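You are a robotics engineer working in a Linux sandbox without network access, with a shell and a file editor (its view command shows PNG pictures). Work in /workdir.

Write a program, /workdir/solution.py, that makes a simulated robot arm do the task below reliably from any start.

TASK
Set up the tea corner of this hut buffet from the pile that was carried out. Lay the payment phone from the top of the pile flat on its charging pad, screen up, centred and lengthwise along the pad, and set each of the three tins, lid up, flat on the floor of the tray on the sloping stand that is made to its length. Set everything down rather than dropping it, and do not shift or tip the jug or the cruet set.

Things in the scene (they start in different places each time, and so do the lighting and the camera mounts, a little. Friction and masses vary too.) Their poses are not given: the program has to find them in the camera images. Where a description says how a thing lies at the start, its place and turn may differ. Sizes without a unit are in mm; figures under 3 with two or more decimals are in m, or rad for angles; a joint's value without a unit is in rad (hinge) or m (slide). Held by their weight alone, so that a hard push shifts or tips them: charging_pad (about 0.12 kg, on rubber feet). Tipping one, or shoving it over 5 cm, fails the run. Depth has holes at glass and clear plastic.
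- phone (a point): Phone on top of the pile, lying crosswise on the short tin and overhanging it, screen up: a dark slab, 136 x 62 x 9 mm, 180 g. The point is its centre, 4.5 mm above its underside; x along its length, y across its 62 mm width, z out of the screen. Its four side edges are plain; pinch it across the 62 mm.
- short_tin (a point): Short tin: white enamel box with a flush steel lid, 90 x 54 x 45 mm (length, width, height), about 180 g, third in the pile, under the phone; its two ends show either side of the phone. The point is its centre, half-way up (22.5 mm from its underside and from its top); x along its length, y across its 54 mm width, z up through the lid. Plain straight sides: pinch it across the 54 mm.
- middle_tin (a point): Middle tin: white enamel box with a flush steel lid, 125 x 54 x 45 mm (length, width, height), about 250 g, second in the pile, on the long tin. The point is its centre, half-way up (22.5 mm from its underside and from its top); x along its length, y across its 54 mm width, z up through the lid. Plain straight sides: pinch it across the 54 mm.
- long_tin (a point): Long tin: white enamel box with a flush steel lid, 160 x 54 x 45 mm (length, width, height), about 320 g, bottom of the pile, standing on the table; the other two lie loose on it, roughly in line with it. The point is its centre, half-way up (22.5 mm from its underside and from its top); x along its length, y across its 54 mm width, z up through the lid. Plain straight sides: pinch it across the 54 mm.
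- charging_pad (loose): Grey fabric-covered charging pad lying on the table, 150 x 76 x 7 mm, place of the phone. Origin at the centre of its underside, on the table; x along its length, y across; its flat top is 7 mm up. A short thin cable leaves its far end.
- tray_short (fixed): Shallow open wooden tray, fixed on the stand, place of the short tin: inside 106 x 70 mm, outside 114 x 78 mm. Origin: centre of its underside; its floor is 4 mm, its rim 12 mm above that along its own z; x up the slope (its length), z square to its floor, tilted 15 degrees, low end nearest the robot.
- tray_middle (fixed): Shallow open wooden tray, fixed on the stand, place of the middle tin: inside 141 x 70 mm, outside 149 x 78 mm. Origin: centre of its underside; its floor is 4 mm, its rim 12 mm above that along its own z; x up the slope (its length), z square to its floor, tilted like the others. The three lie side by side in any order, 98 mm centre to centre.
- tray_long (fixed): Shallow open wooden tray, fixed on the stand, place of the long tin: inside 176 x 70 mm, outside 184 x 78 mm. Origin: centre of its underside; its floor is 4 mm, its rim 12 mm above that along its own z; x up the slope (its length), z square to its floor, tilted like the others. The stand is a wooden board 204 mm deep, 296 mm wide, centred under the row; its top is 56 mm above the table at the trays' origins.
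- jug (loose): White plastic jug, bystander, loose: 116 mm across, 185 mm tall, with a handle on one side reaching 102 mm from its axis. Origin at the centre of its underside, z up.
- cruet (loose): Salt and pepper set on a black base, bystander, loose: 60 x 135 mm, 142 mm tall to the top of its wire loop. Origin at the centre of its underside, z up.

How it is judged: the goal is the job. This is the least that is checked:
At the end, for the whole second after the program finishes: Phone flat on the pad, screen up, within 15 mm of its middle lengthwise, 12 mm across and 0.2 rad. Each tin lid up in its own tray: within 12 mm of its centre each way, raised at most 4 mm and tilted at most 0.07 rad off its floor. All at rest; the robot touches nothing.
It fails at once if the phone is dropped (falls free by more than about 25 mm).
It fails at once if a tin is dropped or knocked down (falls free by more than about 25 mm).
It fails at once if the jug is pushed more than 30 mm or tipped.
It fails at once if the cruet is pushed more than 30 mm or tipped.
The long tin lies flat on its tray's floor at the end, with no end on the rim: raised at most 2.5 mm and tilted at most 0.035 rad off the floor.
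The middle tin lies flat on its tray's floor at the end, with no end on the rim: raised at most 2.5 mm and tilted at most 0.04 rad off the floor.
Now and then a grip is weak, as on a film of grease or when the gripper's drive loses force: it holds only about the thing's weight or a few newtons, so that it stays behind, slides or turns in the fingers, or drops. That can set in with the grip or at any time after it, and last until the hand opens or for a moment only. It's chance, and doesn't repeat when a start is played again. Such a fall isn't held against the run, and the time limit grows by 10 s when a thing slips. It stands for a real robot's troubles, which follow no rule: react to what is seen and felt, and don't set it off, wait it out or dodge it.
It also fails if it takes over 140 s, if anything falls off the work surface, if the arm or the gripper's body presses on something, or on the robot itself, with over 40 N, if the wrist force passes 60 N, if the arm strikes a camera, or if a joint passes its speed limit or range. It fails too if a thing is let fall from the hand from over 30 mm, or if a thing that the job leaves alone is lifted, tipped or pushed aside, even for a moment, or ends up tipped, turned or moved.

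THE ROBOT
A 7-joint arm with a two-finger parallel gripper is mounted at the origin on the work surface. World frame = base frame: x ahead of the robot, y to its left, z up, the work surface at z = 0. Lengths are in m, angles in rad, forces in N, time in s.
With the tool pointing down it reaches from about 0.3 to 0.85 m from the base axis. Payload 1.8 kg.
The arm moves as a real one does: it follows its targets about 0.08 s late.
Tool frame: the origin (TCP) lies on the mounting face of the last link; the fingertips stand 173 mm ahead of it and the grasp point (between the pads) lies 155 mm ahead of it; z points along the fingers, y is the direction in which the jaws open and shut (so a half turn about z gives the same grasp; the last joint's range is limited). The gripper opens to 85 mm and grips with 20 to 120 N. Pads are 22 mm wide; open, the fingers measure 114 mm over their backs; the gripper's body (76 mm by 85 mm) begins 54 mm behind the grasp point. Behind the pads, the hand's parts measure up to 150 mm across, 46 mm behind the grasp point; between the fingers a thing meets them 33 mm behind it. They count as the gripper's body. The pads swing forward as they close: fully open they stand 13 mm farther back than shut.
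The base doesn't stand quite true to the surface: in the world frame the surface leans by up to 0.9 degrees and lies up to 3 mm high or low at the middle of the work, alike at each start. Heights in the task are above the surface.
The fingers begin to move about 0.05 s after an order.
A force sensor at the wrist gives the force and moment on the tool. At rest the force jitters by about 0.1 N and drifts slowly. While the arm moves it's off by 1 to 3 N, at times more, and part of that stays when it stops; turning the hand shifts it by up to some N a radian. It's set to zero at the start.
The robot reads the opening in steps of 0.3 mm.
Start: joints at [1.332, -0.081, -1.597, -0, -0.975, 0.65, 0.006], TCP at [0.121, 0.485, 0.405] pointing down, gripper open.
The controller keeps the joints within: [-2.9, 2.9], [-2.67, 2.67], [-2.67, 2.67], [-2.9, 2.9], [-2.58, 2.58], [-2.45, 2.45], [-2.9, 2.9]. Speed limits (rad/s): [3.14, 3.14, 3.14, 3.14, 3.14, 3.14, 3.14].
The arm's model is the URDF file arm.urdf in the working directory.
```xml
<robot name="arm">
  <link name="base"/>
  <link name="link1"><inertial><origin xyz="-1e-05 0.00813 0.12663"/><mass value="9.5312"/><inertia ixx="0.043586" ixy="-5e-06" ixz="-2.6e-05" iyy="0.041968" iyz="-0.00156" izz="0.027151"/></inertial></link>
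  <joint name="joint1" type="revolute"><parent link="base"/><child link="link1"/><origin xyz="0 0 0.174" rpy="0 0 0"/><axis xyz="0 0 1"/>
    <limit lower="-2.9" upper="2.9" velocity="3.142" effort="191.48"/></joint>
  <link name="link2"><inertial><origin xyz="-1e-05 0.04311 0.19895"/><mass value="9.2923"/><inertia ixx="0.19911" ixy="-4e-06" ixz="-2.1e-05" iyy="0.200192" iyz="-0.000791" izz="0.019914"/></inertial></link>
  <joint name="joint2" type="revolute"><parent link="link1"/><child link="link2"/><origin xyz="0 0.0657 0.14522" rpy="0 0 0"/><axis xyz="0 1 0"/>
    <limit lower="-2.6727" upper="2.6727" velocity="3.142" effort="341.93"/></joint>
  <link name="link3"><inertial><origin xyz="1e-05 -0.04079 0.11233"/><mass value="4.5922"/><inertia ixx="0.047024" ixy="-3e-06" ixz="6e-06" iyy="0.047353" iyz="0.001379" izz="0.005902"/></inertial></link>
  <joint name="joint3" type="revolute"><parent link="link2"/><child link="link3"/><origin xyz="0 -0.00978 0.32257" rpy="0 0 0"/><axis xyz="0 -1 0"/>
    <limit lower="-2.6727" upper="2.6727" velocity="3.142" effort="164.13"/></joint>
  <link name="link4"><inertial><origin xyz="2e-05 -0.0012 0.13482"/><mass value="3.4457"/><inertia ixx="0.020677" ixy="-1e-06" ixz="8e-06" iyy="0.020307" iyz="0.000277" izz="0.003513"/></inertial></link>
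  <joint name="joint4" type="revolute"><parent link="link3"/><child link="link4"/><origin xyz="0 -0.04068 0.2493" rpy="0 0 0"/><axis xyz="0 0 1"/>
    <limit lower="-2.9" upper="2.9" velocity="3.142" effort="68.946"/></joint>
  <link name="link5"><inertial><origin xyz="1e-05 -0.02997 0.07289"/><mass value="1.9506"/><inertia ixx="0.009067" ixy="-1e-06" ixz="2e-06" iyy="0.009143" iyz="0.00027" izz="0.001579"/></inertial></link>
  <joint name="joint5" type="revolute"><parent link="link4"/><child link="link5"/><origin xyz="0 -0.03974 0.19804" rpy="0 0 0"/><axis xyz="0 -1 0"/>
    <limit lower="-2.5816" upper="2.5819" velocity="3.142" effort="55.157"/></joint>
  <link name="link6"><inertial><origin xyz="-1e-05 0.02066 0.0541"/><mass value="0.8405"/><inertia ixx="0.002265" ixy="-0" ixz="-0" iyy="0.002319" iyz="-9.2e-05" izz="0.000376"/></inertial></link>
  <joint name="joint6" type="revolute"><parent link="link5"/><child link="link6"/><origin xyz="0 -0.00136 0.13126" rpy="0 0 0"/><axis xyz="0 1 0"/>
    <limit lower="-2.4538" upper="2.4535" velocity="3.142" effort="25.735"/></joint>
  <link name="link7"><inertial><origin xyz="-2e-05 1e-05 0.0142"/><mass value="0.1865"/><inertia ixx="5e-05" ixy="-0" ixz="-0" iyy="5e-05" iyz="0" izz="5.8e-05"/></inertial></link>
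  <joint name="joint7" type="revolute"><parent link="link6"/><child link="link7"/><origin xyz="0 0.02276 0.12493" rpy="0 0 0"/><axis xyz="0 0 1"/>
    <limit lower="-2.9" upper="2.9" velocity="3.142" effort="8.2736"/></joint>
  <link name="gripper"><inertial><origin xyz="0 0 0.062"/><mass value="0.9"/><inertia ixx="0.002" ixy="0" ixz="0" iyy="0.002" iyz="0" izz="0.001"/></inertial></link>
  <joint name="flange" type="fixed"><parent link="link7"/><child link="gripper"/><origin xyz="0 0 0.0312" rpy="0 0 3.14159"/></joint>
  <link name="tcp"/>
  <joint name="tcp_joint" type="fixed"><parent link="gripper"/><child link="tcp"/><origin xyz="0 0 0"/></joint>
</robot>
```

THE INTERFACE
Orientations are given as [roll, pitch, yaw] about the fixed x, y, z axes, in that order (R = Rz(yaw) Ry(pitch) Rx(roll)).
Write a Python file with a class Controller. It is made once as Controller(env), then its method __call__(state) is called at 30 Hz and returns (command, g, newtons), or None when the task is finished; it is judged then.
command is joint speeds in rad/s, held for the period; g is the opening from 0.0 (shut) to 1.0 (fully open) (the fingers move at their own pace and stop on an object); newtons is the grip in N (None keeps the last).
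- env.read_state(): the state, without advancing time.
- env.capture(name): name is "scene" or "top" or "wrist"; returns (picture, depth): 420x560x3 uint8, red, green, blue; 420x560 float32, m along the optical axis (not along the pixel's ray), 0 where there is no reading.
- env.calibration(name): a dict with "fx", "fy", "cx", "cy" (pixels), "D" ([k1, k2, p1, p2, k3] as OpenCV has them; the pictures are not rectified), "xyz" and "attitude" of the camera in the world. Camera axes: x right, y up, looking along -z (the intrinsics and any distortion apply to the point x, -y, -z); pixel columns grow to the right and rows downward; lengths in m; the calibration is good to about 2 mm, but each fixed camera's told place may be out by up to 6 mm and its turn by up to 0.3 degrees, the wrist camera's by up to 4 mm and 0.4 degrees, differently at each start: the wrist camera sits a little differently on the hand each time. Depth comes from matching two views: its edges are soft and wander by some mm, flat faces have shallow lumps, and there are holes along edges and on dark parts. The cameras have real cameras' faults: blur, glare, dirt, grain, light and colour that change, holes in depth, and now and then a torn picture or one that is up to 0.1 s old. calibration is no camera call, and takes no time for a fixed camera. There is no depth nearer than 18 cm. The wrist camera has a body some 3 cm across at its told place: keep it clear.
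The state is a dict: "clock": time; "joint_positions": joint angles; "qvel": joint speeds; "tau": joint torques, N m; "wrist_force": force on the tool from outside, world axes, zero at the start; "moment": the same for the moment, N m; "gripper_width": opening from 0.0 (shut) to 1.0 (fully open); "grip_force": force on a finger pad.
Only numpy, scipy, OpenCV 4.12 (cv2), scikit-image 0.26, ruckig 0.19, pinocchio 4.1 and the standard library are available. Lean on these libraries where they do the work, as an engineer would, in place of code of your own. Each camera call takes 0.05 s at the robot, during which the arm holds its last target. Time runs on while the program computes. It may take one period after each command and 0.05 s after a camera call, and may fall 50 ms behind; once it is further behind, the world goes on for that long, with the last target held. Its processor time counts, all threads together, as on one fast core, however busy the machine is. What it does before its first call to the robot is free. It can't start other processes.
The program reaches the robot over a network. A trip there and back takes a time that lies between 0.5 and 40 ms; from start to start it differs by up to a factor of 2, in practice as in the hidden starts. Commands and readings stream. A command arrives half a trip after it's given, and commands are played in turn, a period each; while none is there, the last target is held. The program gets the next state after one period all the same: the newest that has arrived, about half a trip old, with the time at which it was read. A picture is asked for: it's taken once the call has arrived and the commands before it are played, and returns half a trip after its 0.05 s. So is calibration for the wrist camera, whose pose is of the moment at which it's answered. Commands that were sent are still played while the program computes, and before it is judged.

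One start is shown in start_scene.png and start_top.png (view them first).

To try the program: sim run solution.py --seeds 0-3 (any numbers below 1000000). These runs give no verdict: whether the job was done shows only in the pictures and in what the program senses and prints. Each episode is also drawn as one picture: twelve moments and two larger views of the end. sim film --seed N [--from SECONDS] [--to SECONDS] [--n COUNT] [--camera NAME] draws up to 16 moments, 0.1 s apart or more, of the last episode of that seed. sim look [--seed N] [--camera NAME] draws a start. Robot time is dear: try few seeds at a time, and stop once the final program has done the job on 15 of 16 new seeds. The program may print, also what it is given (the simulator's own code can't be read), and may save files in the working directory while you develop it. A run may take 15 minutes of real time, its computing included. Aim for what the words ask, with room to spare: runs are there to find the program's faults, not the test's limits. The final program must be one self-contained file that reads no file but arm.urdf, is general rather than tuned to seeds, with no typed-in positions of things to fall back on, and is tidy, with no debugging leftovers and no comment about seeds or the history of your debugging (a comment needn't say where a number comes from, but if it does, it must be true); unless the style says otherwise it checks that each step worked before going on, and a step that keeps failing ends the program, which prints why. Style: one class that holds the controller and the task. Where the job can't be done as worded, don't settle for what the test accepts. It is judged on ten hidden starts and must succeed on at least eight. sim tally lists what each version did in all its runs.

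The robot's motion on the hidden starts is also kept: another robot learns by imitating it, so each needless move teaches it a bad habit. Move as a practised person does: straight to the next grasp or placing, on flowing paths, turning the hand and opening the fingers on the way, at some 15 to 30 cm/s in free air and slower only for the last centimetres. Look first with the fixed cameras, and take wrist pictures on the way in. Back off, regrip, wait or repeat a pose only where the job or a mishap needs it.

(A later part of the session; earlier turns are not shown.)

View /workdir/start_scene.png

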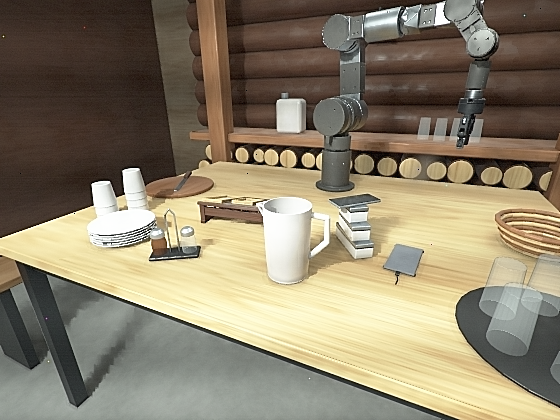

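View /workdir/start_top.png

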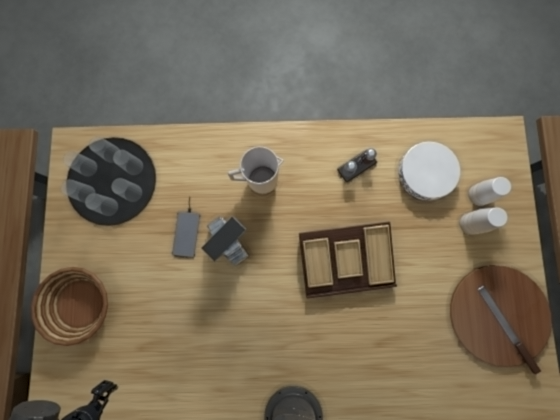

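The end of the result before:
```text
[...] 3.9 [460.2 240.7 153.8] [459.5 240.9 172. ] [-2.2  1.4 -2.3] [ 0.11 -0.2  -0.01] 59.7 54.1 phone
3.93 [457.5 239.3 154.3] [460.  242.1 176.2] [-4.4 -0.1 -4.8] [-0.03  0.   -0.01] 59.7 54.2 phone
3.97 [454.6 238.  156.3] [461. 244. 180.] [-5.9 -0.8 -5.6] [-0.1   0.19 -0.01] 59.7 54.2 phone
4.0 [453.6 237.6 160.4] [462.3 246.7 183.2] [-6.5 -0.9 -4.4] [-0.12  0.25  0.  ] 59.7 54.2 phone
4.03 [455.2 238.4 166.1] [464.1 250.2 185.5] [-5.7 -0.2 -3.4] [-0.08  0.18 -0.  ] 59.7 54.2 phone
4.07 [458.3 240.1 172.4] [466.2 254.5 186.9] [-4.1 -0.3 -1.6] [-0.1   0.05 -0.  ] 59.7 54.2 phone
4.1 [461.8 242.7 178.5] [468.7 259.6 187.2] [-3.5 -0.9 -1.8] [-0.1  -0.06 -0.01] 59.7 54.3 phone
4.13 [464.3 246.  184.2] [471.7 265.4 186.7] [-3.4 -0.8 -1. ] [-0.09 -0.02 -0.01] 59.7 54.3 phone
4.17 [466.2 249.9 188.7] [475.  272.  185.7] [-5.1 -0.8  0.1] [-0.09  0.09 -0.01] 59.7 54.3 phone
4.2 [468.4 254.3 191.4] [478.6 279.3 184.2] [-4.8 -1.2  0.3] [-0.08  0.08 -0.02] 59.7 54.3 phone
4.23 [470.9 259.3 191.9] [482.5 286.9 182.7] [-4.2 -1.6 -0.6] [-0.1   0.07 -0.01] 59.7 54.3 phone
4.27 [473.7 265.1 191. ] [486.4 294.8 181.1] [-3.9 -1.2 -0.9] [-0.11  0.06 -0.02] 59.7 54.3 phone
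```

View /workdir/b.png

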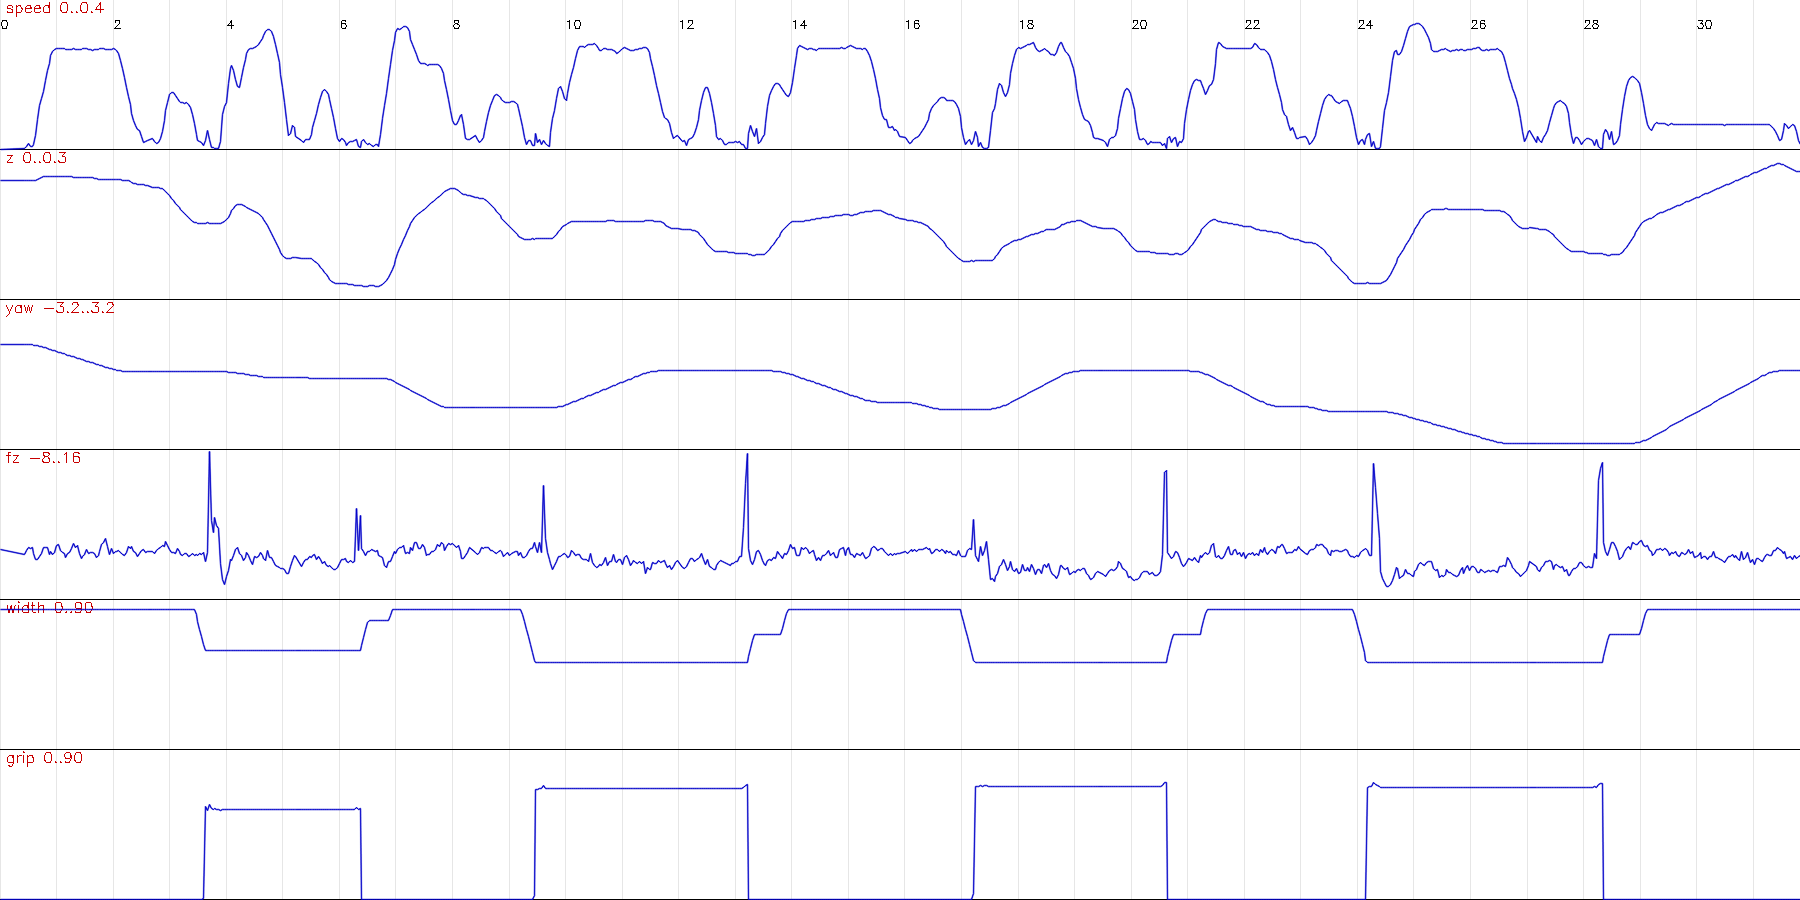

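```bash
cd /workdir; python - <<'E'
s=open('solution.py').read()
def between(a,b,new):
    global s
    i=s.index(a);j=s.index(b,i);s=s[:i]+new+s[j:]
def rep(a,b):
    global s
    assert s.count(a)==1,(a,s.count(a));s=s.replace(a,b)
between("    def run(self):","    # ---------------------------------------------------------------- moving",'''    def run(self):
        self.calibrate_wrist()
        self.survey()
        for thing in self.things:
            yield from self.put_away(thing)
        for _ in range(TRIES):
            doubtful = yield from self.inspect()
            if not doubtful:
                print("Done: the phone is on its pad and the tins are in their trays")
                return
            for thing in doubtful:
                yield from self.find_again(thing)
                yield from self.put_away(thing)
        raise RuntimeError(f"the {doubtful[0].name} still does not look in place")

    def put_away(self, thing):
        for _ in range(2 * TRIES):
            if self.in_place(thing):
                return
            if (yield from self.pick(thing)) and (yield from self.place(thing)):
                return
            yield from self.find_again(thing)
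        raise RuntimeError(f"the {thing.name} could not be put in its place")

    def pick(self, thing):
        """Look at a thing on the way in and grip it. False if that failed."""
        grasp, offset = self.choose_grasp(thing)
        view = yield from self.look_from(self.backed_off(grasp, PICK_VIEW))
        found = self.locate(view, thing.size, thing.pose)
        if found is None:
            print(f"The {thing.name} is not where it was expected")
            return False
        if not self.registered:
            self.register(found[:3, 3] - thing.pose[:3, 3])
        if not thing.strayed:
            self.predict_pile(view, thing, found)
        thing.pose = found
        grasp = self.hand_pose(self.grasp_frame(thing, offset), grasp[5])
        self.opening = thing.size[1] + 0.018 if thing.strayed else FULL_OPENING
        touched = yield from self.descend(grasp, 0.0, CAUTIOUS if thing.strayed else APPROACH, thing)
        if touched and self.height_over(grasp) > 0.4 * thing.bite:
            print(f"The hand met something on its way to the {thing.name}")
            return False
        return (yield from self.close_on(thing))

    def close_on(self, thing):
        self.opening, self.grip = 0.0, thing.grip
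        for _ in range(20):
            yield
            if self.state["grip_force"] > 0.6 * thing.grip:
                break
        if self.state["grip_force"] < 0.6 * thing.grip or not -0.006 < self.width() - thing.size[1] < 0.003:
            print(f"The grip on the {thing.name} is not firm", self.width(), self.state["grip_force"])
            return False
        x, _, z = self.apply(np.linalg.inv(self.hand_frame()), thing.pose[:3, 3])
        self.held, thing.in_hand = thing, self.frame((x, 0, z), (np.pi, 0, 0))
        self.held_width = self.width()
        return True

    def place(self, thing):
        """Carry the held thing to its place and set it down. False if it needs another look."""
        shifted = False
        for _ in range(TRIES):
            goal = self.choose_placing(thing)
            view = yield from self.look_from(self.backed_off(goal, PLACE_VIEW))
            if view is None:
                break
            if self.shifted_in_hand(view, thing):
                print(f"The {thing.name} has shifted in the fingers")
                shifted = True
            self.refine_site(view, thing.site)
            goal = self.placing_pose(thing, goal[5])
            touched = yield from self.descend(goal, 0.012, CAUTIOUS if shifted else APPROACH)
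            if self.slipped():
                break
            early = self.height_over(goal)
            print("touch", thing.name, touched, round(early * 1000, 1))
            if early < 0.022:
                yield from self.release()
                return touched and not shifted and abs(early) < 0.004
            print(f"The {thing.name} touched too high to be let go")
            shifted = True
        else:
            raise RuntimeError(f"the place of the {thing.name} is blocked")
        print(f"The {thing.name} slipped from the fingers")
        thing.pose = self.hand_frame() @ thing.in_hand
        self.held = None
        return False

    def release(self):
        thing, self.held = self.held, None
        thing.pose = self.hand_frame() @ thing.in_hand
        self.opening = thing.size[1] + 0.016
        for _ in range(30):
            yield
            if self.width() > thing.size[1] + 0.006:
                return
        raise RuntimeError("the fingers do not open")

    def find_again(self, thing):
        """After a mishap: rise, and look for the thing from above and then round about."""
        self.opening = thing.size[1] + 0.02
        self.brake()
        yield from self.finish()
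        for offset in ((0, 0), (0, 0), (-0.12, 0), (0, -0.2), (0.08, 0), (0, 0.2)):
            spot = thing.pose[:2, 3] + offset
            height = 0.25 if offset == (0, 0) else 0.3
            yaw = self.target[5] if abs(self.target[5] - np.arctan2(spot[1], spot[0])) < 2.2 else 0.0
            yield from self.travel(np.r_[spot, height, 0, 0, yaw], thing)
            self.opening = FULL_OPENING
            yield from self.finish()
            view = self.capture("wrist")
            if self.search(view, thing):
                return
        raise RuntimeError(f"the {thing.name} cannot be found")

    def inspect(self):
        """Withdraw to where all is seen, and return the things that do not look in place."""
        frame = self.stand.pose @ self.frame((0, 0, TRAY_FLOOR + self.things[-1].size[2] + FINAL_VIEW))
        yield from self.travel(self.hand_pose(frame))
        yield from self.finish()
        phone, *tins = self.things
        doubtful = self.things
        for _ in range(2):
            view = self.capture("wrist")
            self.refine_site(view, self.stand)
            doubtful = [thing for thing in doubtful
                        if not (self.phone_on_pad() if thing is phone else self.tin_in_tray(view, thing))]
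            if not doubtful:
                break
        return doubtful

    def tin_in_tray(self, view, tin):
        found = self.locate(view, tin.size, self.slot(tin), reach=0.015, turn=0.15)
        if found is not None:
            tin.pose = found
        return found is not None and self.in_place(tin)

    def phone_on_pad(self):
        phone = self.things[0]
        view = self.capture("top")
        view.pose = self.top_error @ view.pose
        slot = self.slot(phone)
        shift, support = self.fit_edges(view, slot, self.box_edges(view, slot, phone.size), 1,
                                        {0: 0.008, 1: 0.006, 5: 0.08})
        print("phone", np.round(shift[:3, 3] * 1000, 1), round(shift[1, 0], 3), support)
        if support > 0.6:
            phone.pose = slot @ shift
        return support > 0.6 and self.in_place(phone)

    def in_place(self, thing):
        """Whether the thing, as last seen, lies flat in the middle of its place."""
        offset = np.linalg.inv(self.slot(thing)) @ thing.pose
        room = (0.0105, 0.0105, 0.003) if thing.site is self.stand else (0.009, 0.007, 0.004)
        print("   in place?", thing.name, np.round(offset[:3, 3] * 1000, 1), np.round(offset[1:3, 0], 3), np.round(offset[2, 1], 3)) if abs(offset[:3, 3]).max() < 0.05 else 0
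        return (np.abs(offset[:3, 3]) < room).all() and offset[2, 2] > np.cos(0.035) and abs(offset[1, 0]) < 0.13

    # ---------------------------------------------------------------- choosing poses

    def grasp_frame(self, thing, offset):
        """Where the grasp point goes, for a grip at an offset along the thing's length."""
        return thing.pose @ self.frame((offset, 0, self.fingertips(thing.size[1]) - thing.bite))

    def slot(self, thing):
        """The thing's frame when it lies in its place."""
        return thing.site.pose @ self.frame((0, thing.slot, thing.site.floor + thing.size[2]))

    def placing_pose(self, thing, near_yaw):
        options = [self.hand_pose(self.slot(thing) @ self.frame(rpy=(0, 0, turn))
                                  @ np.linalg.inv(thing.in_hand) @ self.frame(rpy=(np.pi, 0, 0)),
                                  near_yaw, 2 * np.pi) for turn in (0, np.pi)]
        return min(options, key=lambda pose: abs(pose[5] - near_yaw))

    def choose_grasp(self, thing):
        """The hand's pose and its offset along the thing: the middle, unless a stray lies hemmed in."""
        heights = self.height_map(thing, 0.005 if thing.strayed else 0.01)
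        points = self.hand_points(thing.size[1] + 0.018, fingers=thing.strayed)
        offsets = np.linspace(-0.25, 0.25, 5) * thing.size[0] if thing.strayed else [0.0]
        options = [(self.hand_pose(self.grasp_frame(thing, offset), self.target[5] + turn), offset)
                   for offset in offsets for turn in (-np.pi, 0, np.pi)]
        return min(options, key=lambda option: self.cost(option[0], thing, points, heights) + 200 * abs(option[1]))

    def choose_placing(self, thing):
        heights, points = self.height_map(thing, 0.01), self.hand_points(FULL_OPENING, fingers=False)
        options = [self.placing_pose(thing, self.target[5] + turn) for turn in (-np.pi, 0, np.pi)]
        return min(options, key=lambda pose: self.cost(pose, thing, points, heights))

    def cost(self, pose, thing, points, heights):
        """Turning to the pose and on to the thing's place; far more for a collision or a wound-up wrist."""
        turning = abs(pose[5] - self.target[5]) + 1.1 * abs(pose[5] - self.hand_pose(self.slot(thing))[5])
        wound_up = abs(pose[5] - np.arctan2(pose[1], pose[0])) > 2.55
        return turning + 1000 * wound_up + 1000 * max(0.0, self.overlap(pose[None], points, heights)[0])

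''')
rep("    def travel(self, goal):","    def travel(self, goal, lost=None):")
rep("        heights = self.height_map(skip=self.held, margin=0.015) + 0.015","        heights = self.height_map(self.held, 0.015) + 0.015")
rep("drops = np.arange(0.015, 0.3, 0.01)","drops = np.arange(0.01, 0.3, 0.01)")
s=s.replace("def travel(self, goal, lost=None)","def travel(self, goal)").replace("yaw], thing)","yaw])")
between("    def approach(self","    def yield_to_contact",'''    def descend(self, goal, beyond, top_speed, closing_on=None):
        """Go in along the fingers, ever slower, until something is touched or `beyond` the goal.

        The sideways part of the way is made first. Returns whether something was touched.
        """
        axis = self.backed_off(goal, -1.0) - goal
        speed = self.steps[0] @ axis / DT if len(self.steps) else 0.0
        change = goal - self.target
        self.steps = self.stroke(change - axis * (axis @ change), APPROACH)
        rest_force = self.force()
        straight = 0.015 + (closing_on.bite if closing_on else 0.0)
        loose = closing_on is not None and closing_on.bite > 0.02
        while self.height_over(goal) + beyond > speed * LAG and not self.slipped():
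            if self.push(rest_force) > TOUCH + 40 * max(speed - CREEP, 0):
                self.yield_to_contact()
                return True
            ahead = (goal - self.planned_end()) @ axis
            if ahead < -beyond - 0.004:
                break
            wanted = np.clip((8.0 if loose else 4.0) * ahead, CREEP, top_speed)
            if len(self.steps):
                wanted = min(wanted, max(ahead - straight, 0) / (len(self.steps) * DT))
            speed = min(wanted, speed + 0.7 * DT)
            self.steps = self.overlaid(self.steps, axis[None] * speed * DT)
            if closing_on and ahead < (0.005 if loose else 0.002):
                self.opening, self.grip = 0.0, closing_on.grip
            yield
        return False

''')
rep("self.width() < self.held.size[1] - 0.005","self.width() < self.held_width - 0.005")
rep("CRUISE, CLIMB, APPROACH, CREEP = 0.27, 0.2, 0.13, 0.018","CRUISE, CLIMB, APPROACH, CAUTIOUS, CREEP = 0.26, 0.18, 0.14, 0.04, 0.018")
rep("grip=grip, pose=None)","grip=grip, pose=None, strayed=False)")
rep("        self.held = None\n        self.cameras","        self.held, self.held_width = None, 0.0\n        self.cameras")
between("                corners = self.apply(thing.pose, self.corners(thing.size))\n                layer","        span =",'''                corners = self.apply(thing.pose, self.corners(thing.size))
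                outline = cv2.convexHull(self.cells(corners)[:, ::-1].astype(np.int32))
                covered = np.nonzero(cv2.fillConvexPoly(np.zeros(MAP_SHAPE, np.uint8), outline, 1))
                away = np.transpose(covered) * CELL + MAP_ORIGIN - thing.pose[:2, 3]
                face = thing.pose[2, 3] - away @ thing.pose[:2, 2] / thing.pose[2, 2]
                heights[covered] = np.maximum(heights[covered], np.minimum(face, corners[:, 2].max()))
''')
rep('''        shift = self.frame(error)
        self.table = shift @ self.table
        for part in (*self.things, self.pad, self.stand):
            part.pose = shift @ part.pose
''','''        self.top_error = self.frame(error)
        self.table = self.top_error @ self.table
        for part in (*self.things, self.pad, self.stand):
            part.pose = self.top_error @ part.pose
''')
rep("                self.registered = False\n","                self.top_error, self.registered = np.eye(4), False\n")
rep("                self.shift = shift\n","")
rep("def locate(self, view, size, guess, reach=0.03, turn=0.45):","def locate(self, view, size, guess, reach=0.03, turn=0.45, shown=0.3):")
rep("np.mean(face > 0) > 0.3 and","np.mean(face > 0) > shown and")
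rep('''        if plane[:3, 2] @ self.table[:3, 2] > np.cos(0.04):
''','''        if plane[:3, 2] @ self.table[:3, 2] > np.cos(0.03):
''')
between("    def predict_next(","    def refine_site",'''    def predict_pile(self, view, thing, found):
        """Update the tins under a thing just located: in line with a tin, or by the ends the phone leaves bare."""
        rest = [tin for tin in self.things[self.things.index(thing) + 1:] if not tin.strayed]
        pose = found @ self.frame((0, 0, -thing.size[2]))
        if rest and thing is self.things[0]:
            pose = self.match_face(view, rest[0].size, pose @ self.frame(rpy=(0, 0, np.pi / 2)),
                                   0.002, 0.02, np.arange(-0.4, 0.41, 0.05))
        for tin in rest:
            tin.pose, pose = pose, pose @ self.frame((0, 0, -tin.size[2]))

    def search(self, view, thing):
        """Look through the whole view for a free face of the thing's size, and note its pose."""
        length, width, height = thing.size
        others = [other for other in self.things if other is not thing]
        found = []
        for guess, extent in self.flat_patches(view):
            for size in ((length, width, height), (length, height, width), (width, height, length)):
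                if min(size[:2]) < 0.02 or not 0.5 * size[0] < extent[0] < size[0] + 0.02 or extent[1] > size[1] + 0.015:
                    continue
                pose = self.locate(view, np.array(size), guess, turn=0.15, shown=0.55)
                if pose is not None and not any(self.lies_on(pose, other) for other in others):
                    level = self.face_map(view, pose, np.array(size[:2]) / 2 + 0.008, 0.002)
                    template = self.template(size, 0.002, 0.008)
                    found.append((self.match(level, template, [0.0], 0.002)[0], pose, size))
        if not found:
            return False
        _, pose, size = max(found, key=lambda candidate: candidate[0])
        print("found", thing.name, size, np.round(self.hand_pose(pose), 3), [round(f[0], 2) for f in found])
        if size != (length, width, height):
            raise RuntimeError(f"the {thing.name} has fallen over")
        thing.pose, thing.strayed = pose, True
        return True

    def lies_on(self, pose, thing):
        """Whether a frame's origin is part of a thing's upper face."""
        offset = self.apply(np.linalg.inv(thing.pose), pose[:3, 3])
        return (np.abs(offset) < (thing.size[0] / 2, 0.02, 0.005)).all()

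    def flat_patches(self, view):
        """The flat, upward patches above the table: a frame on each and its two extents."""
        depth = self.smoothed(np.where(view.points[..., 2] > 0, view.points[..., 2], np.nan), 2.0)[::2, ::2]
        points = self.apply(view.pose, self.cameras["wrist"].rays[::2, ::2] * depth[..., None])
        normals = np.cross(*np.gradient(points, axis=(0, 1)))
        normals /= np.linalg.norm(normals, axis=2, keepdims=True) + 1e-12
        bend = np.linalg.norm(normals - cv2.blur(normals, (5, 5)), axis=2)
        raised = self.apply(np.linalg.inv(self.table), points)[..., 2] > 0.005
        flat = (bend < 0.15) & (normals[..., 2] > 0.65) & raised & (depth > 0.15)
        count, labels = cv2.connectedComponents(cv2.erode(flat.astype(np.uint8), np.ones((2, 2))), connectivity=4)
        for label in np.nonzero(np.bincount(labels.ravel(), minlength=count)[1:] > 150)[0] + 1:
            patch = points[labels == label]
            normal = np.median(normals[labels == label], axis=0)
            plane = self.fit_plane(patch, self.levelled(self.frame(patch.mean(axis=0)), normal), (0.005, 0.002))
            local = self.apply(np.linalg.inv(plane), patch)
            centre, extent, angle = cv2.minAreaRect(1000 * local[np.abs(local[:, 2]) < 0.004, :2].astype(np.float32))
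            yaw = np.radians(angle + (90 if extent[1] > extent[0] else 0))
            yield plane @ self.frame((*np.divide(centre, 1000), 0), (0, 0, yaw)), np.sort(extent)[::-1] / 1000

    def shifted_in_hand(self, view, thing):
        """Whether the held thing's outline shows that it has slid or turned; if so, note its new seat."""
        hidden = self.hidden(view, [])

        def fit(drop, pitch):
            seat = self.frame((0, 0, drop), (0, pitch, 0)) @ thing.in_hand
            edges = [(*self.apply(seat, np.array([a, b])), seat[:3, :3] @ out)
                     for a, b, out in self.box_edges(view, view.hand @ seat, thing.size, lid=True)]
            shift, support = self.fit_edges(view, view.hand, edges, 0, {0: 0.005, 2: 0.004, 4: 0.04}, hidden, worst=True)
            return support, shift @ seat

        def change(seat):
            return np.abs([*(seat - thing.in_hand)[[0, 2], 3], (seat - thing.in_hand)[2, 0]])

        support, seat = fit(0.0, 0.0)
        print("in hand", round(support, 2), np.round((seat - thing.in_hand)[:3, 3] * 1000, 1), np.round(seat[2, 0], 3))
        if support < 0.5:
            drops = np.arange(0, thing.bite, 0.008)
            support, seat = max((fit(drop, pitch) for drop in drops for pitch in np.arange(-0.48, 0.5, 0.08)),
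                                key=lambda result: result[0] - 5 * change(result[1])[1] - 0.3 * change(result[1])[2])
            print("in hand 2", round(support, 2), np.round((seat - thing.in_hand)[:3, 3] * 1000, 1), np.round(seat[2, 0], 3))
        if support < 0.5:
            return True
        if (change(seat) < (0.006, 0.009, 0.05)).all():
            return False
        thing.in_hand = seat
        return True

''')
rep("def box_edges(self, view, pose, size, upper_only=False):","def box_edges(self, view, pose, size, upper_only=False, lid=False):")
rep("size[2] if side_shown > 0.0015 else 0)","size[2] if side_shown > 0.0015 and not lid else 0)")
rep("hidden=None, spacing=0.003):","hidden=None, spacing=0.003, worst=False):")
rep('''        points, along, outward = [], [], []
        for a, b, out in edges:''','''        points, along, outward, owner = [], [], [], []
        for index, (a, b, out) in enumerate(edges):''')
rep("            outward += [out] * count\n","            outward += [out] * count\n            owner += [index] * count\n")
rep('''        return self.frame(twist[:3], twist[3:]), float(np.mean((top > 0.025) & (np.abs(found - gain @ best) < 1.5)))
''','''        explained, owner = (top > 0.025) & (np.abs(found - gain @ best) < 1.5), np.array(owner)[seen]
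        shares = [explained[owner == index].mean() for index in set(owner) if np.sum(owner == index) > 5]
        return self.frame(twist[:3], twist[3:]), float(min(shares, default=0) if worst else explained.mean())
''')
open('solution.py','w').write(s)
E
sim run dev.py --seeds 2-5
```

```text
seed 2: ran (65.18 s, 0.64 s of it while the program computed)
  peaks (forces smoothed over 0.04 s; joint_speed as a share of its limit): {'wrist_N': 12.87, 'joint_speed': 0.35}
  printed:
    locate 0.136 [0.97 0.02 0.   0.68] [-0.  1. -6.] 0.0
    in hand 0.0 [-3.2  0.   4.4] 0.006
    in hand 2 0.38 [-3.3  0.   0.9] 0.163
    The phone has shifted in the fingers
    site [-3.3 -0.5 -0.1] -0.012 0.52 6390
    touch phone True 0.8
    locate 0.136 [0.86 0.01 0.   0.98] [-2.  -1.  -0.1] -0.015
    found phone (np.float64(0.136), np.float64(0.062), np.float64(0.009)) [ 0.653  0.098  0.017  0.004 -0.008 -0.1  ] [0.87]
       in place? phone [-1.  -0.7  0.2] [ 0.001 -0.   ] -0.0
    locate 0.09 [1.   0.   0.   0.58] [-1. -2. -0.] -0.0
    in hand 1.0 [0.1 0.  2.3] 0.01
    site [ 0.6 -0.4  1.5] -0.007 0.94 4464
    touch short tin True -0.2
    locate 0.125 [1.   0.   0.   0.55] [ 5.9 -4.  -0.1] -0.075
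    in hand 0.69 [ 1.2  0.  -2.7] -0.007
    site [-1.6 -0.9 -0.4] -0.002 0.94 3690
    touch middle tin True -0.9
    locate 0.16 [0.99 0.   0.   0.67] [-0.1 -2.   0.1] 0.075
    The long tin slipped from the fingers
    locate 0.16 [0.98 0.01 0.   1.  ] [ 2.   0.  -0.1] -0.015
    locate 0.16 [0.99 0.01 0.24 0.65] [ 2. -4. -0.] -0.015
    locate 0.16 [0.64 0.02 0.05 0.62] [-10.9  -6.9  -0.1] 0.03
    locate 0.16 [0.66 0.02 0.19 0.43] [-13.  -13.   -0.1] -0.015
    found long tin (np.float64(0.16), np.float64(0.054), np.float64(0.045)) [ 0.513  0.273  0.045  0.004 -0.008  0.816] [0.83]
    locate 0.16 [0.99 0.   0.   0.68] [ 0.  -0.   0.3] -0.015
    in hand 0.06 [0.4 0.  2.6] 0.039
    in hand 2 0.84 [ 0.3  0.  18. ] -0.009
    The long tin has shifted in the fingers
    site [1.4 0.5 0.6] 0.006 0.98 2710
    touch long tin False -9.8
    locate 0.16 [0.99 0.   0.   0.85] [-1.  -0.  -0.1] -0.0
    locate 0.16 [0.99 0.01 0.26 0.6 ] [-1.  4.  0.] 0.0
    locate 0.16 [0.78 0.2  0.   0.61] [-14.    3.   -0.1] -0.0
    locate 0.16 [0.77 0.21 0.27 0.7 ] [-15.   8.  -0.] -0.0
    locate 0.16 [0.55 0.42 0.   0.94] [-12.   -2.   -0.1] 0.0
    locate 0.16 [0.56 0.41 0.13 0.82] [-12.1  -5.   -0. ] 0.105
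    locate 0.16 [0.87 0.05 0.16 0.23] [ 1.  -6.  -0.1] 0.0
    found long tin (np.float64(0.16), np.float64(0.054), np.float64(0.045)) [ 0.513 -0.315  0.101 -0.046 -0.266 -0.154] [0.79]
       in place? long tin [-8.   1.2 -1. ] [-0.015 -0.001] 0.009
    site [ 0.   0.3 -0.1] -0.0 1.0 2280
    phone [-0.  -2.1  0. ] -0.005 0.532258064516129
    locate 0.09 [0.99 0.01 0.   0.98] [-9.   1.  -0.1] 0.0
       in place? short tin [-9.   1.  -0.1] [ 0.    -0.001] -0.009
    locate 0.125 [0.99 0.   0.   0.62] [-7.  -2.  -0.7] 0.0
       in place? middle tin [-7.  -2.  -0.7] [0.    0.004] -0.006
    locate 0.16 [0.98 0.   0.   0.94] [-9.   1.  -0.5] 0.0
       in place? long tin [-9.   1.  -0.5] [0.    0.002] -0.01
    site [-0.  -0.  -0.1] -0.0 0.99 2279
    phone [-0.2 -2.1  0. ] -0.005 0.5725806451612904
    locate 0.136 [0.85 0.01 0.   0.98] [-2. -1. -0.] -0.0
    found phone (np.float64(0.136), np.float64(0.062), np.float64(0.009)) [ 0.652  0.098  0.017  0.004 -0.008 -0.094] [0.87]
       in place? phone [-0.4 -0.4  0.4] [0.007 0.   ] -0.0
    site [-0.1  0.1 -0.1] 0.0 0.99 2256
    phone [ 3.2 -2.   0. ] -0.011 0.49193548387096775
    locate 0.09 [0.99 0.   0.   0.97] [-9.  1.  0.] -0.0
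       in place? short tin [-9.  1.  0.] [-0.    -0.001] -0.009
    locate 0.125 [0.98 0.01 0.   0.61] [-6.  -1.  -0.6] -0.0
       in place? middle tin [-6.  -1.  -0.6] [-0.     0.002] 0.001
    locate 0.16 [0.99 0.   0.   0.93] [-9.   1.  -0.3] -0.0
       in place? long tin [-9.   1.  -0.3] [-0.     0.001] -0.009
    site [ 0.2 -0.1  0.2] -0.0 0.98 2260
    phone [-0.2 -1.9  0. ] -0.017 0.47580645161290325
    locate 0.136 [0.83 0.01 0.   0.99] [-3. -1. -0.] -0.015
    found phone (np.float64(0.136), np.float64(0.062), np.float64(0.009)) [ 0.652  0.098  0.017  0.004 -0.008 -0.097] [0.86]
       in place? phone [-0.4 -0.7  0.3] [0.004 0.   ] 0.0
    site [-0.3  0.1 -0.1] 0.001 0.99 2254
    phone [ 1.9 -2.   0. ] -0.022 0.4435483870967742
    locate 0.09 [0.99 0.01 0.   0.98] [-9.   1.  -0.1] 0.0
       in place? short tin [-9.   1.  -0.1] [0.    0.002] -0.008
    locate 0.125 [0.99 0.   0.   0.6 ] [-7.  -2.  -0.7] -0.0
       in place? middle tin [-7.  -2.  -0.7] [-0.     0.001] -0.003
    locate 0.16 [0.99 0.   0.   0.92] [-9.   1.  -0.4] 0.0
       in place? long tin [-9.   1.  -0.4] [0.    0.001] -0.006
    site [ 0.3 -0.1  0.1] -0.001 0.99 2277
    phone [ 2. -2.  0.] -0.015 0.5
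    locate 0.136 [0.82 0.   0.   0.99] [-3. -1.  0.] 0.0
    found phone (np.float64(0.136), np.float64(0.062), np.float64(0.009)) [ 0.652  0.098  0.017  0.004 -0.008 -0.113] [0.85]
       in place? phone [-0.8 -0.4  0.3] [-0.012 -0.   ] 0.0
    site [-0.2  0.2 -0.2] 0.001 0.99 2247
    phone [ 1.5 -1.9  0. ] -0.03 0.41935483870967744
    locate 0.09 [0.99 0.01 0.   0.97] [-9.  -0.  -0.1] -0.0
       in place? short tin [-9.  -0.  -0.1] [-0.    -0.004] -0.003
    locate 0.125 [0.98 0.   0.   0.6 ] [-7.  -2.  -0.6] 0.0
       in place? middle tin [-7.  -2.  -0.6] [0.    0.001] -0.0
    locate 0.16 [0.99 0.01 0.   0.93] [-9.   1.  -0.4] 0.0
       in place? long tin [-9.   1.  -0.4] [0.    0.001] -0.007
    site [ 0.2 -0.1  0.2] -0.0 0.99 2269
    phone [ 1.3 -2.2  0. ] -0.011 0.49193548387096775
    locate 0.136 [0.81 0.   0.   1.  ] [-3.   0.  -0.1] -0.03
    found phone (np.float64(0.136), np.float64(0.062), np.float64(0.009)) [ 0.652  0.098  0.017  0.004 -0.008 -0.095] [0.86]
       in place? phone [-0.5 -1.2  0.1] [ 0.005 -0.   ] -0.0
    Stopped: the phone still does not look in place
    slow [(0.0, 288), (33.2, 95), (40.0, 79), (43.5, 147), (44.6, 91), (50.0, 88), (55.4, 85), (60.8, 85)] tag 55009
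seed 3: ran (57.36 s, 0.41 s of it while the program computed)
  peaks (forces smoothed over 0.04 s; joint_speed as a share of its limit): {'wrist_N': 11.92, 'joint_speed': 0.46}
  printed:
    locate 0.136 [0.81 0.01 0.   0.67] [ 7.   3.  -3.6] 0.0
    in hand 0.06 [-3.8  0.   6. ] 0.018
    in hand 2 0.79 [-3.3  0.   7.3] -0.049
    site [0.6 2.1 0.8] 0.015 0.89 6151
    touch phone True 0.2
    locate 0.09 [1.   0.   0.   0.57] [-3.   0.   0.1] -0.045
    in hand 1.0 [0.9 0.  2.9] 0.011
    site [-0.9 -3.3 -0.2] 0.0 0.99 4139
    touch short tin True -1.4
    locate 0.125 [0.99 0.   0.   0.57] [-2.1 -4.1  0.2] -0.09
    in hand 0.73 [4.1 0.  2.2] 0.007
    site [-0.3 -0.1 -0.2] -0.001 0.97 4270
    touch middle tin True -1.6
    locate 0.16 [0.99 0.   0.   0.68] [ 0.  1. -0.] -0.03
    in hand 0.47 [ 0.1  0.  -0.3] -0.015
    in hand 2 0.75 [0.1 0.  1.2] -0.044
    site [-0.6  0.6 -0.5] -0.002 1.0 1511
    touch long tin True -0.4
    site [0.9 1.2 1.1] 0.001 1.0 2257
    phone [ 4.2 -1.1  0. ] 0.005 0.5887096774193549
    locate 0.09 [1.   0.   0.   0.97] [-8.   0.  -1.3] 0.0
       in place? short tin [-8.   0.  -1.3] [0.    0.002] 0.004
    locate 0.125 [0.98 0.01 0.   0.92] [-7.   1.  -0.6] 0.0
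       in place? middle tin [-7.   1.  -0.6] [0.    0.002] 0.003
    locate 0.16 [0.92 0.01 0.   0.52] [-8. -2.  0.] 0.0
       in place? long tin [-8. -2.  0.] [0.    0.005] 0.004
    site [-0.2  0.   0. ] 0.001 1.0 2240
    phone [ 4.2 -1.1  0. ] 0.006 0.5887096774193549
    locate 0.136 [0.81 0.01 0.   0.99] [-0.  -1.  -0.1] 0.0
    found phone (np.float64(0.136), np.float64(0.062), np.float64(0.009)) [ 0.598  0.382  0.021 -0.002 -0.006 -0.288] [0.84]
       in place? phone [ 0.9 -2.7  1.7] [ 0.015 -0.   ] -0.0
    site [-0.1  0.  -0.1] -0.0 1.0 2163
    phone [ 4.2 -1.1  0. ] 0.006 0.5806451612903226
    locate 0.09 [0.99 0.   0.   0.92] [-8.   0.  -1.4] 0.0
       in place? short tin [-8.   0.  -1.4] [0.    0.002] 0.009
    locate 0.125 [0.98 0.01 0.   0.93] [-8.   1.  -0.6] 0.0
       in place? middle tin [-8.   1.  -0.6] [0.    0.002] 0.004
    locate 0.16 [0.92 0.   0.   0.51] [-7.  -2.   0.1] -0.0
       in place? long tin [-7.  -2.   0.1] [-0.     0.005] 0.006
    site [ 0. -0.  0.] -0.0 1.0 2236
    phone [ 4.2 -1.1  0. ] 0.004 0.5806451612903226
    locate 0.136 [0.79 0.02 0.   1.  ] [-0.  -2.  -0.1] 0.0
    found phone (np.float64(0.136), np.float64(0.062), np.float64(0.009)) [ 0.597  0.382  0.021 -0.002 -0.006 -0.3  ] [0.84]
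       in place? phone [ 1.5 -3.   1.7] [ 0.003 -0.   ] -0.0
    site [-0.  -0.1  0.1] 0.0 1.0 2181
    phone [ 4.2 -1.1  0. ] 0.003 0.5887096774193549
    locate 0.09 [0.99 0.   0.   0.96] [-8.  -0.  -1.4] -0.0
       in place? short tin [-8.  -0.  -1.4] [-0.     0.003] 0.007
    locate 0.125 [0.98 0.01 0.   0.9 ] [-8.   1.  -0.7] -0.0
       in place? middle tin [-8.   1.  -0.7] [-0.     0.003] 0.003
    locate 0.16 [0.91 0.01 0.   0.52] [-7.  -2.  -0.1] -0.0
       in place? long tin [-7.  -2.  -0.1] [-0.     0.005] 0.009
    site [-0.   0.1 -0. ] 0.0 1.0 2236
    phone [ 4.3 -1.2  0. ] 0.005 0.5806451612903226
    locate 0.136 [0.8  0.01 0.   1.  ] [-1.  -1.  -0.1] -0.045
    found phone (np.float64(0.136), np.float64(0.062), np.float64(0.009)) [ 0.597  0.382  0.021 -0.002 -0.006 -0.299] [0.85]
       in place? phone [ 1.6 -2.7  1.7] [ 0.004 -0.   ] -0.0
    site [ 0.1 -0.1  0.1] -0.0 1.0 2163
    phone [ 4.3 -1.1  0. ] 0.003 0.5806451612903226
    locate 0.09 [0.99 0.   0.   0.95] [-7.   0.  -1.5] -0.0
       in place? short tin [-7.   0.  -1.5] [-0.     0.002] 0.008
    locate 0.125 [0.98 0.01 0.   0.88] [-6.   1.  -0.8] 0.0
       in place? middle tin [-6.   1.  -0.8] [0.    0.002] 0.005
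    locate 0.16 [0.91 0.   0.   0.51] [-8.  -2.  -0.1] -0.0
       in place? long tin [-8.  -2.  -0.1] [-0.     0.005] 0.003
    site [-0.   0.  -0.1] 0.0 1.0 2197
    phone [ 4.3 -1.1  0. ] 0.005 0.5887096774193549
    locate 0.136 [0.84 0.01 0.   0.99] [-1. -1. -0.] 0.0
    found phone (np.float64(0.136), np.float64(0.062), np.float64(0.009)) [ 0.598  0.382  0.021 -0.002 -0.006 -0.29 ] [0.87]
       in place? phone [ 0.6 -2.6  1.7] [ 0.014 -0.   ] -0.0
    Stopped: the phone still does not look in place
    slow [(0.0, 288), (29.2, 74), (32.1, 96), (35.6, 49), (38.8, 92), (45.6, 96), (52.3, 97)] tag 83691
seed 4: ran (49.56 s, 0.56 s of it while the program computed)
  peaks (forces smoothed over 0.04 s; joint_speed as a share of its limit): {'wrist_N': 11.57, 'joint_speed': 0.48}
  printed:
    locate 0.136 [0.97 0.01 0.   0.64] [ 5.  -2.  10.2] 0.015
    in hand 0.94 [-4.1  0.   6.3] 0.024
    site [-0.7 -1.1 -0.8] -0.021 0.88 6009
    touch phone True 0.4
    locate 0.09 [0.99 0.01 0.   0.56] [-3.   1.  -0.6] -0.0
    in hand 1.0 [ 1.8  0.  -0.4] 0.0
    site [-2.4 -1.2  1. ] 0.001 0.64 5623
    touch short tin True 1.8
    locate 0.125 [0.98 0.01 0.   0.54] [-0.  -1.   0.4] -0.03
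    in hand 0.81 [ 4.6  0.  -0.9] 0.001
    site [ 0.5 -1.1 -0.8] 0.011 0.98 2355
    touch middle tin True 0.0
    locate 0.16 [0.97 0.01 0.   0.72] [-1.  -6.   0.1] 0.045
    in hand 0.0 [-0.8  0.   2.6] 0.025
    in hand 2 0.89 [-0.9  0.   9.9] -0.013
    The long tin has shifted in the fingers
    site [1.1 1.3 1.7] -0.019 0.98 1815
    touch long tin False -10.3
    locate 0.054 [0.59 0.07 0.02 0.37] [ 2.  -5.7 -0.1] 0.194
    locate 0.16 [0.97 0.01 0.   0.9 ] [-1.  -1.  -0.1] -0.015
    locate 0.16 [0.98 0.01 0.21 0.58] [ 0.  3. -0.] -0.015
    locate 0.16 [0.73 0.07 0.   0.42] [15.  3. -0.] -0.015
    locate 0.16 [0.76 0.04 0.19 0.41] [16.   8.   0.1] -0.0
    locate 0.16 [0.55 0.18 0.   0.67] [33.  0. -0.] -0.0
    locate 0.16 [0.54 0.13 0.15 0.54] [32.8  0.8  0. ] -0.105
    found long tin (np.float64(0.16), np.float64(0.054), np.float64(0.045)) [ 0.641 -0.187  0.104 -0.034 -0.264 -0.167] [0.8]
       in place? long tin [-7.4  3.2 -0.8] [-0.012  0.001] -0.006
    site [-1.9  0.5  0.1] 0.011 1.0 2167
    phone [-0.9  1.   0. ] -0.004 0.5887096774193549
    locate 0.09 [0.98 0.   0.   0.99] [-7.   3.  -0.6] -0.0
       in place? short tin [-7.   3.  -0.6] [-0.    -0.004] 0.003
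    locate 0.125 [0.99 0.   0.   0.52] [-8.  -2.  -0.1] -0.0
       in place? middle tin [-8.  -2.  -0.1] [-0.    -0.002] 0.006
    locate 0.16 [0.89 0.01 0.   0.77] [-7.  3. -1.] -0.0
       in place? long tin [-7.  3. -1.] [-0. -0.] 0.004
    site [-0.1 -0.1  0.1] 0.0 1.0 2193
    phone [-1.   1.1  0. ] -0.001 0.5806451612903226
    locate 0.136 [0.89 0.02 0.   1.  ] [ 2.  1. -0.] 0.015
    found phone (np.float64(0.136), np.float64(0.062), np.float64(0.009)) [ 0.499  0.303  0.019  0.005 -0.007  0.143] [0.89]
       in place? phone [0.1 1.9 1.1] [ 0.011 -0.   ] -0.0
    site [ 0.1 -0.1  0. ] 0.0 1.0 2234
    phone [-1.  1.  0.] -0.004 0.5967741935483871
    locate 0.09 [0.99 0.   0.   0.95] [-7.   2.  -0.6] -0.015
       in place? short tin [-7.   2.  -0.6] [-0.015 -0.004] 0.001
    locate 0.125 [0.99 0.   0.   0.53] [-7.  -2.  -0.1] 0.0
       in place? middle tin [-7.  -2.  -0.1] [ 0.    -0.002] 0.005
    locate 0.16 [0.88 0.01 0.   0.78] [-7.   3.  -1.1] -0.0
       in place? long tin [-7.   3.  -1.1] [-0.    -0.001] 0.006
    site [0.5 0.1 0.3] 0.0 1.0 2236
    phone [-1.   1.1  0. ] -0.003 0.5806451612903226
    locate 0.136 [0.85 0.01 0.   1.  ] [ 2.  1. -0.] 0.03
    found phone (np.float64(0.136), np.float64(0.062), np.float64(0.009)) [ 0.499  0.304  0.019  0.005 -0.007  0.143] [0.88]
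       in place? phone [-0.6  2.8  1. ] [ 0.01 -0.  ] 0.0
    site [-0.4 -0.1 -0.3] -0.001 1.0 2199
    phone [-1.   1.1  0. ] -0.001 0.5806451612903226
    locate 0.09 [0.98 0.01 0.   1.  ] [-8.   3.  -0.5] -0.0
       in place? short tin [-8.   3.  -0.5] [-0.    -0.003] 0.002
    locate 0.125 [0.99 0.   0.   0.5 ] [-8.  -1.  -0.1] 0.0
       in place? middle tin [-8.  -1.  -0.1] [ 0.    -0.001] 0.007
    locate 0.16 [0.88 0.01 0.   0.77] [-7.  2. -1.] 0.0
       in place? long tin [-7.  2. -1.] [ 0. -0.] 0.003
    site [0.1 0.  0.1] 0.0 1.0 2205
    phone [-1.   1.1  0. ] -0.002 0.5806451612903226
    locate 0.136 [0.85 0.01 0.   1.  ] [2. 2. 0.] 0.015
    found phone (np.float64(0.136), np.float64(0.062), np.float64(0.009)) [ 0.499  0.304  0.019  0.005 -0.007  0.141] [0.87]
       in place? phone [-0.6  2.6  1.2] [ 0.008 -0.   ] 0.0
    site [-0.1 -0.  -0.1] 0.0 1.0 2196
    phone [-0.9  1.   0. ] -0.004 0.5967741935483871
    locate 0.09 [0.99 0.   0.   0.94] [-7.   2.  -0.5] -0.015
       in place? short tin [-7.   2.  -0.5] [-0.015 -0.005] 0.006
    locate 0.125 [0.97 0.01 0.   0.52] [-6. -1. -0.] -0.0
       in place? middle tin [-6. -1. -0.] [-0.    -0.002] 0.006
    locate 0.16 [0.88 0.01 0.   0.77] [-6.  3. -1.] 0.0
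       in place? long tin [-6.  3. -1.] [0. 0.] 0.006
    site [0.1 0.  0.1] 0.0 1.0 2209
    phone [-0.9  1.   0. ] -0.003 0.5967741935483871
    locate 0.136 [0.86 0.01 0.   1.  ] [ 1.  1. -0.] 0.0
    found phone (np.float64(0.136), np.float64(0.062), np.float64(0.009)) [ 0.498  0.304  0.019  0.005 -0.007  0.136] [0.88]
       in place? phone [-1.2  2.6  1.1] [ 0.004 -0.   ] -0.0
    Stopped: the phone still does not look in place
    slow [(0.0, 281), (25.2, 74), (28.8, 131), (30.1, 94), (35.2, 84), (40.3, 100), (45.4, 91)] tag 73727
seed 5: ran (39.99 s, 0.9 s of it while the program computed)
  peaks (forces smoothed over 0.04 s; joint_speed as a share of its limit): {'wrist_N': 11.22, 'joint_speed': 0.37}
  printed:
    locate 0.136 [0.81 0.01 0.   0.65] [-2.   1.   6.5] 0.015
    in hand 0.0 [-3.3  0.   5.2] 0.017
    in hand 2 0.62 [-2.   0.   7.2] -0.135
    The phone has shifted in the fingers
    site [-0.9  5.4 -0.1] 0.006 0.81 5902
    touch phone True 0.3
    locate 0.136 [0.71 0.05 0.25 0.3 ] [  7.9 -22.7   0. ] -0.06
    locate 0.136 [0.82 0.01 0.   0.98] [ 2.  2. -0.] 0.015
    locate 0.136 [0.48 0.05 0.1  0.5 ] [-17.    9.    0.3] 0.045
    found phone (np.float64(0.136), np.float64(0.062), np.float64(0.009)) [ 0.584  0.094  0.018  0.002 -0.009  0.028] [0.85]
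       in place? phone [1.1 1.5 0.7] [ 0.005 -0.   ] -0.0
    locate 0.09 [0.99 0.   0.   0.54] [-1. -1.  0.] -0.03
    in hand 1.0 [1. 0. 1.] 0.003
    site [-1.9  3.1  0.1] -0.01 1.0 3789
    touch short tin True -0.6
    locate 0.125 [0.98 0.01 0.   0.52] [ 3.  -4.   0.1] 0.0
    in hand 0.09 [-1.   0.   2.4] 0.018
    in hand 2 0.64 [-2.5  0.  13.6] 0.066
    The middle tin has shifted in the fingers
    site [ 2.  -0.8  0.9] 0.009 0.99 3402
    touch middle tin False -10.1
    locate 0.125 [0.43 0.   0.11 0.  ] [ 35.1   8.8 -10.9] 0.164
    locate 0.125 [0.61 0.03 0.11 0.07] [-11.1   9.   -5.8] 0.08
    locate 0.125 [0.85 0.12 0.01 0.49] [ 2.  3. -0.] -0.0
    locate 0.125 [0.9  0.09 0.15 0.44] [ 1.   2.9 -0. ] -0.12
    locate 0.125 [0.74 0.01 0.22 0.51] [8.9 8.  0.7] -0.06
    locate 0.125 [0.7  0.   0.26 0.52] [8.9 5.  0.1] -0.075
    locate 0.125 [0.68 0.03 0.29 0.29] [-23.1  -1.3   0.2] -0.075
    locate 0.125 [0.7  0.   0.21 0.31] [-25.   -1.    0.2] -0.0
    locate 0.125 [0.94 0.   0.   0.79] [ 0.  0. -0.] 0.0
    locate 0.125 [0.94 0.   0.19 0.58] [-0.  4. -0.] -0.0
    locate 0.125 [0.57 0.16 0.   0.54] [ 5.  6. -0.] -0.0
    locate 0.125 [0.58 0.14 0.14 0.52] [11. 10.  0.] 0.0
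    found middle tin (np.float64(0.125), np.float64(0.054), np.float64(0.045)) [ 0.602 -0.296  0.103 -0.016 -0.271 -0.075] [0.75]
       in place? middle tin [-6.7  2.8 -1.2] [-0.018 -0.001] -0.006
    locate 0.16 [0.98 0.01 0.   0.68] [-5.1  1.1  0. ] 0.12
    in hand 0.12 [-2.1  0.   5. ] -0.002
    in hand 2 0.69 [-2.1  0.   3.1] -0.07
    The long tin has shifted in the fingers
    site [-0.9  0.6 -0.5] -0.004 1.0 2333
    touch long tin True 0.5
    locate 0.054 [0.26 0.03 0.04 0.4 ] [ -6.  -10.9   1.8] 0.015
    locate 0.16 [0.69 0.05 0.19 0.51] [-18.  -18.   -0.1] -0.03
    locate 0.16 [0.98 0.01 0.   0.86] [-2.  1. -0.] 0.0
    locate 0.16 [0.98 0.01 0.21 0.61] [-2.  4.  0.] -0.0
    locate 0.16 [0.75 0.22 0.   0.89] [-18.    0.   -0.1] -0.03
    locate 0.16 [0.76 0.22 0.1  0.74] [-18.  -3.  -0.] 0.0
    locate 0.16 [0.54 0.18 0.   0.52] [-17.   -9.3  -0.2] 0.194
    locate 0.16 [0.6  0.19 0.07 0.53] [-18.8  -7.1  -0.1] 0.194
    found long tin (np.float64(0.16), np.float64(0.054), np.float64(0.045)) [ 0.609 -0.199  0.103 -0.02  -0.269 -0.096] [0.8]
       in place? long tin [-7.9  1.3 -0.5] [-0.001  0.001] -0.002
    site [-0.3  0.3  0.4] 0.003 1.0 2087
    phone [-0.7  2.3  0. ] -0.002 0.9032258064516129
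       in place? phone [-0.7  2.3 -0. ] [-0.002 -0.   ] 0.0
    locate 0.09 [0.98 0.01 0.   0.65] [-8.  -0.  -0.1] -0.0
       in place? short tin [-8.  -0.  -0.1] [-0. -0.] 0.013
    locate 0.125 [0.98 0.01 0.   0.8 ] [-6.  2. -1.] 0.03
       in place? middle tin [-6.  2. -1.] [ 0.03  -0.001] 0.006
    locate 0.16 [0.98 0.01 0.   0.88] [-8.   1.  -0.5] -0.0
       in place? long tin [-8.   1.  -0.5] [-0.    -0.001] 0.007
    Done: the phone is on its pad and the tins are in their trays
    slow [(0.0, 276), (9.5, 73), (22.9, 79), (26.6, 189), (34.0, 80), (37.3, 152), (38.4, 65)] tag 60825
seed 2 drawn, picture: /workdir/pics/film_16_2.png
seed 3 drawn, picture: /workdir/pics/film_16_3.png
seed 4 drawn, picture: /workdir/pics/film_16_4.png
seed 5 drawn, picture: /workdir/pics/film_16_5.png
4 run
```

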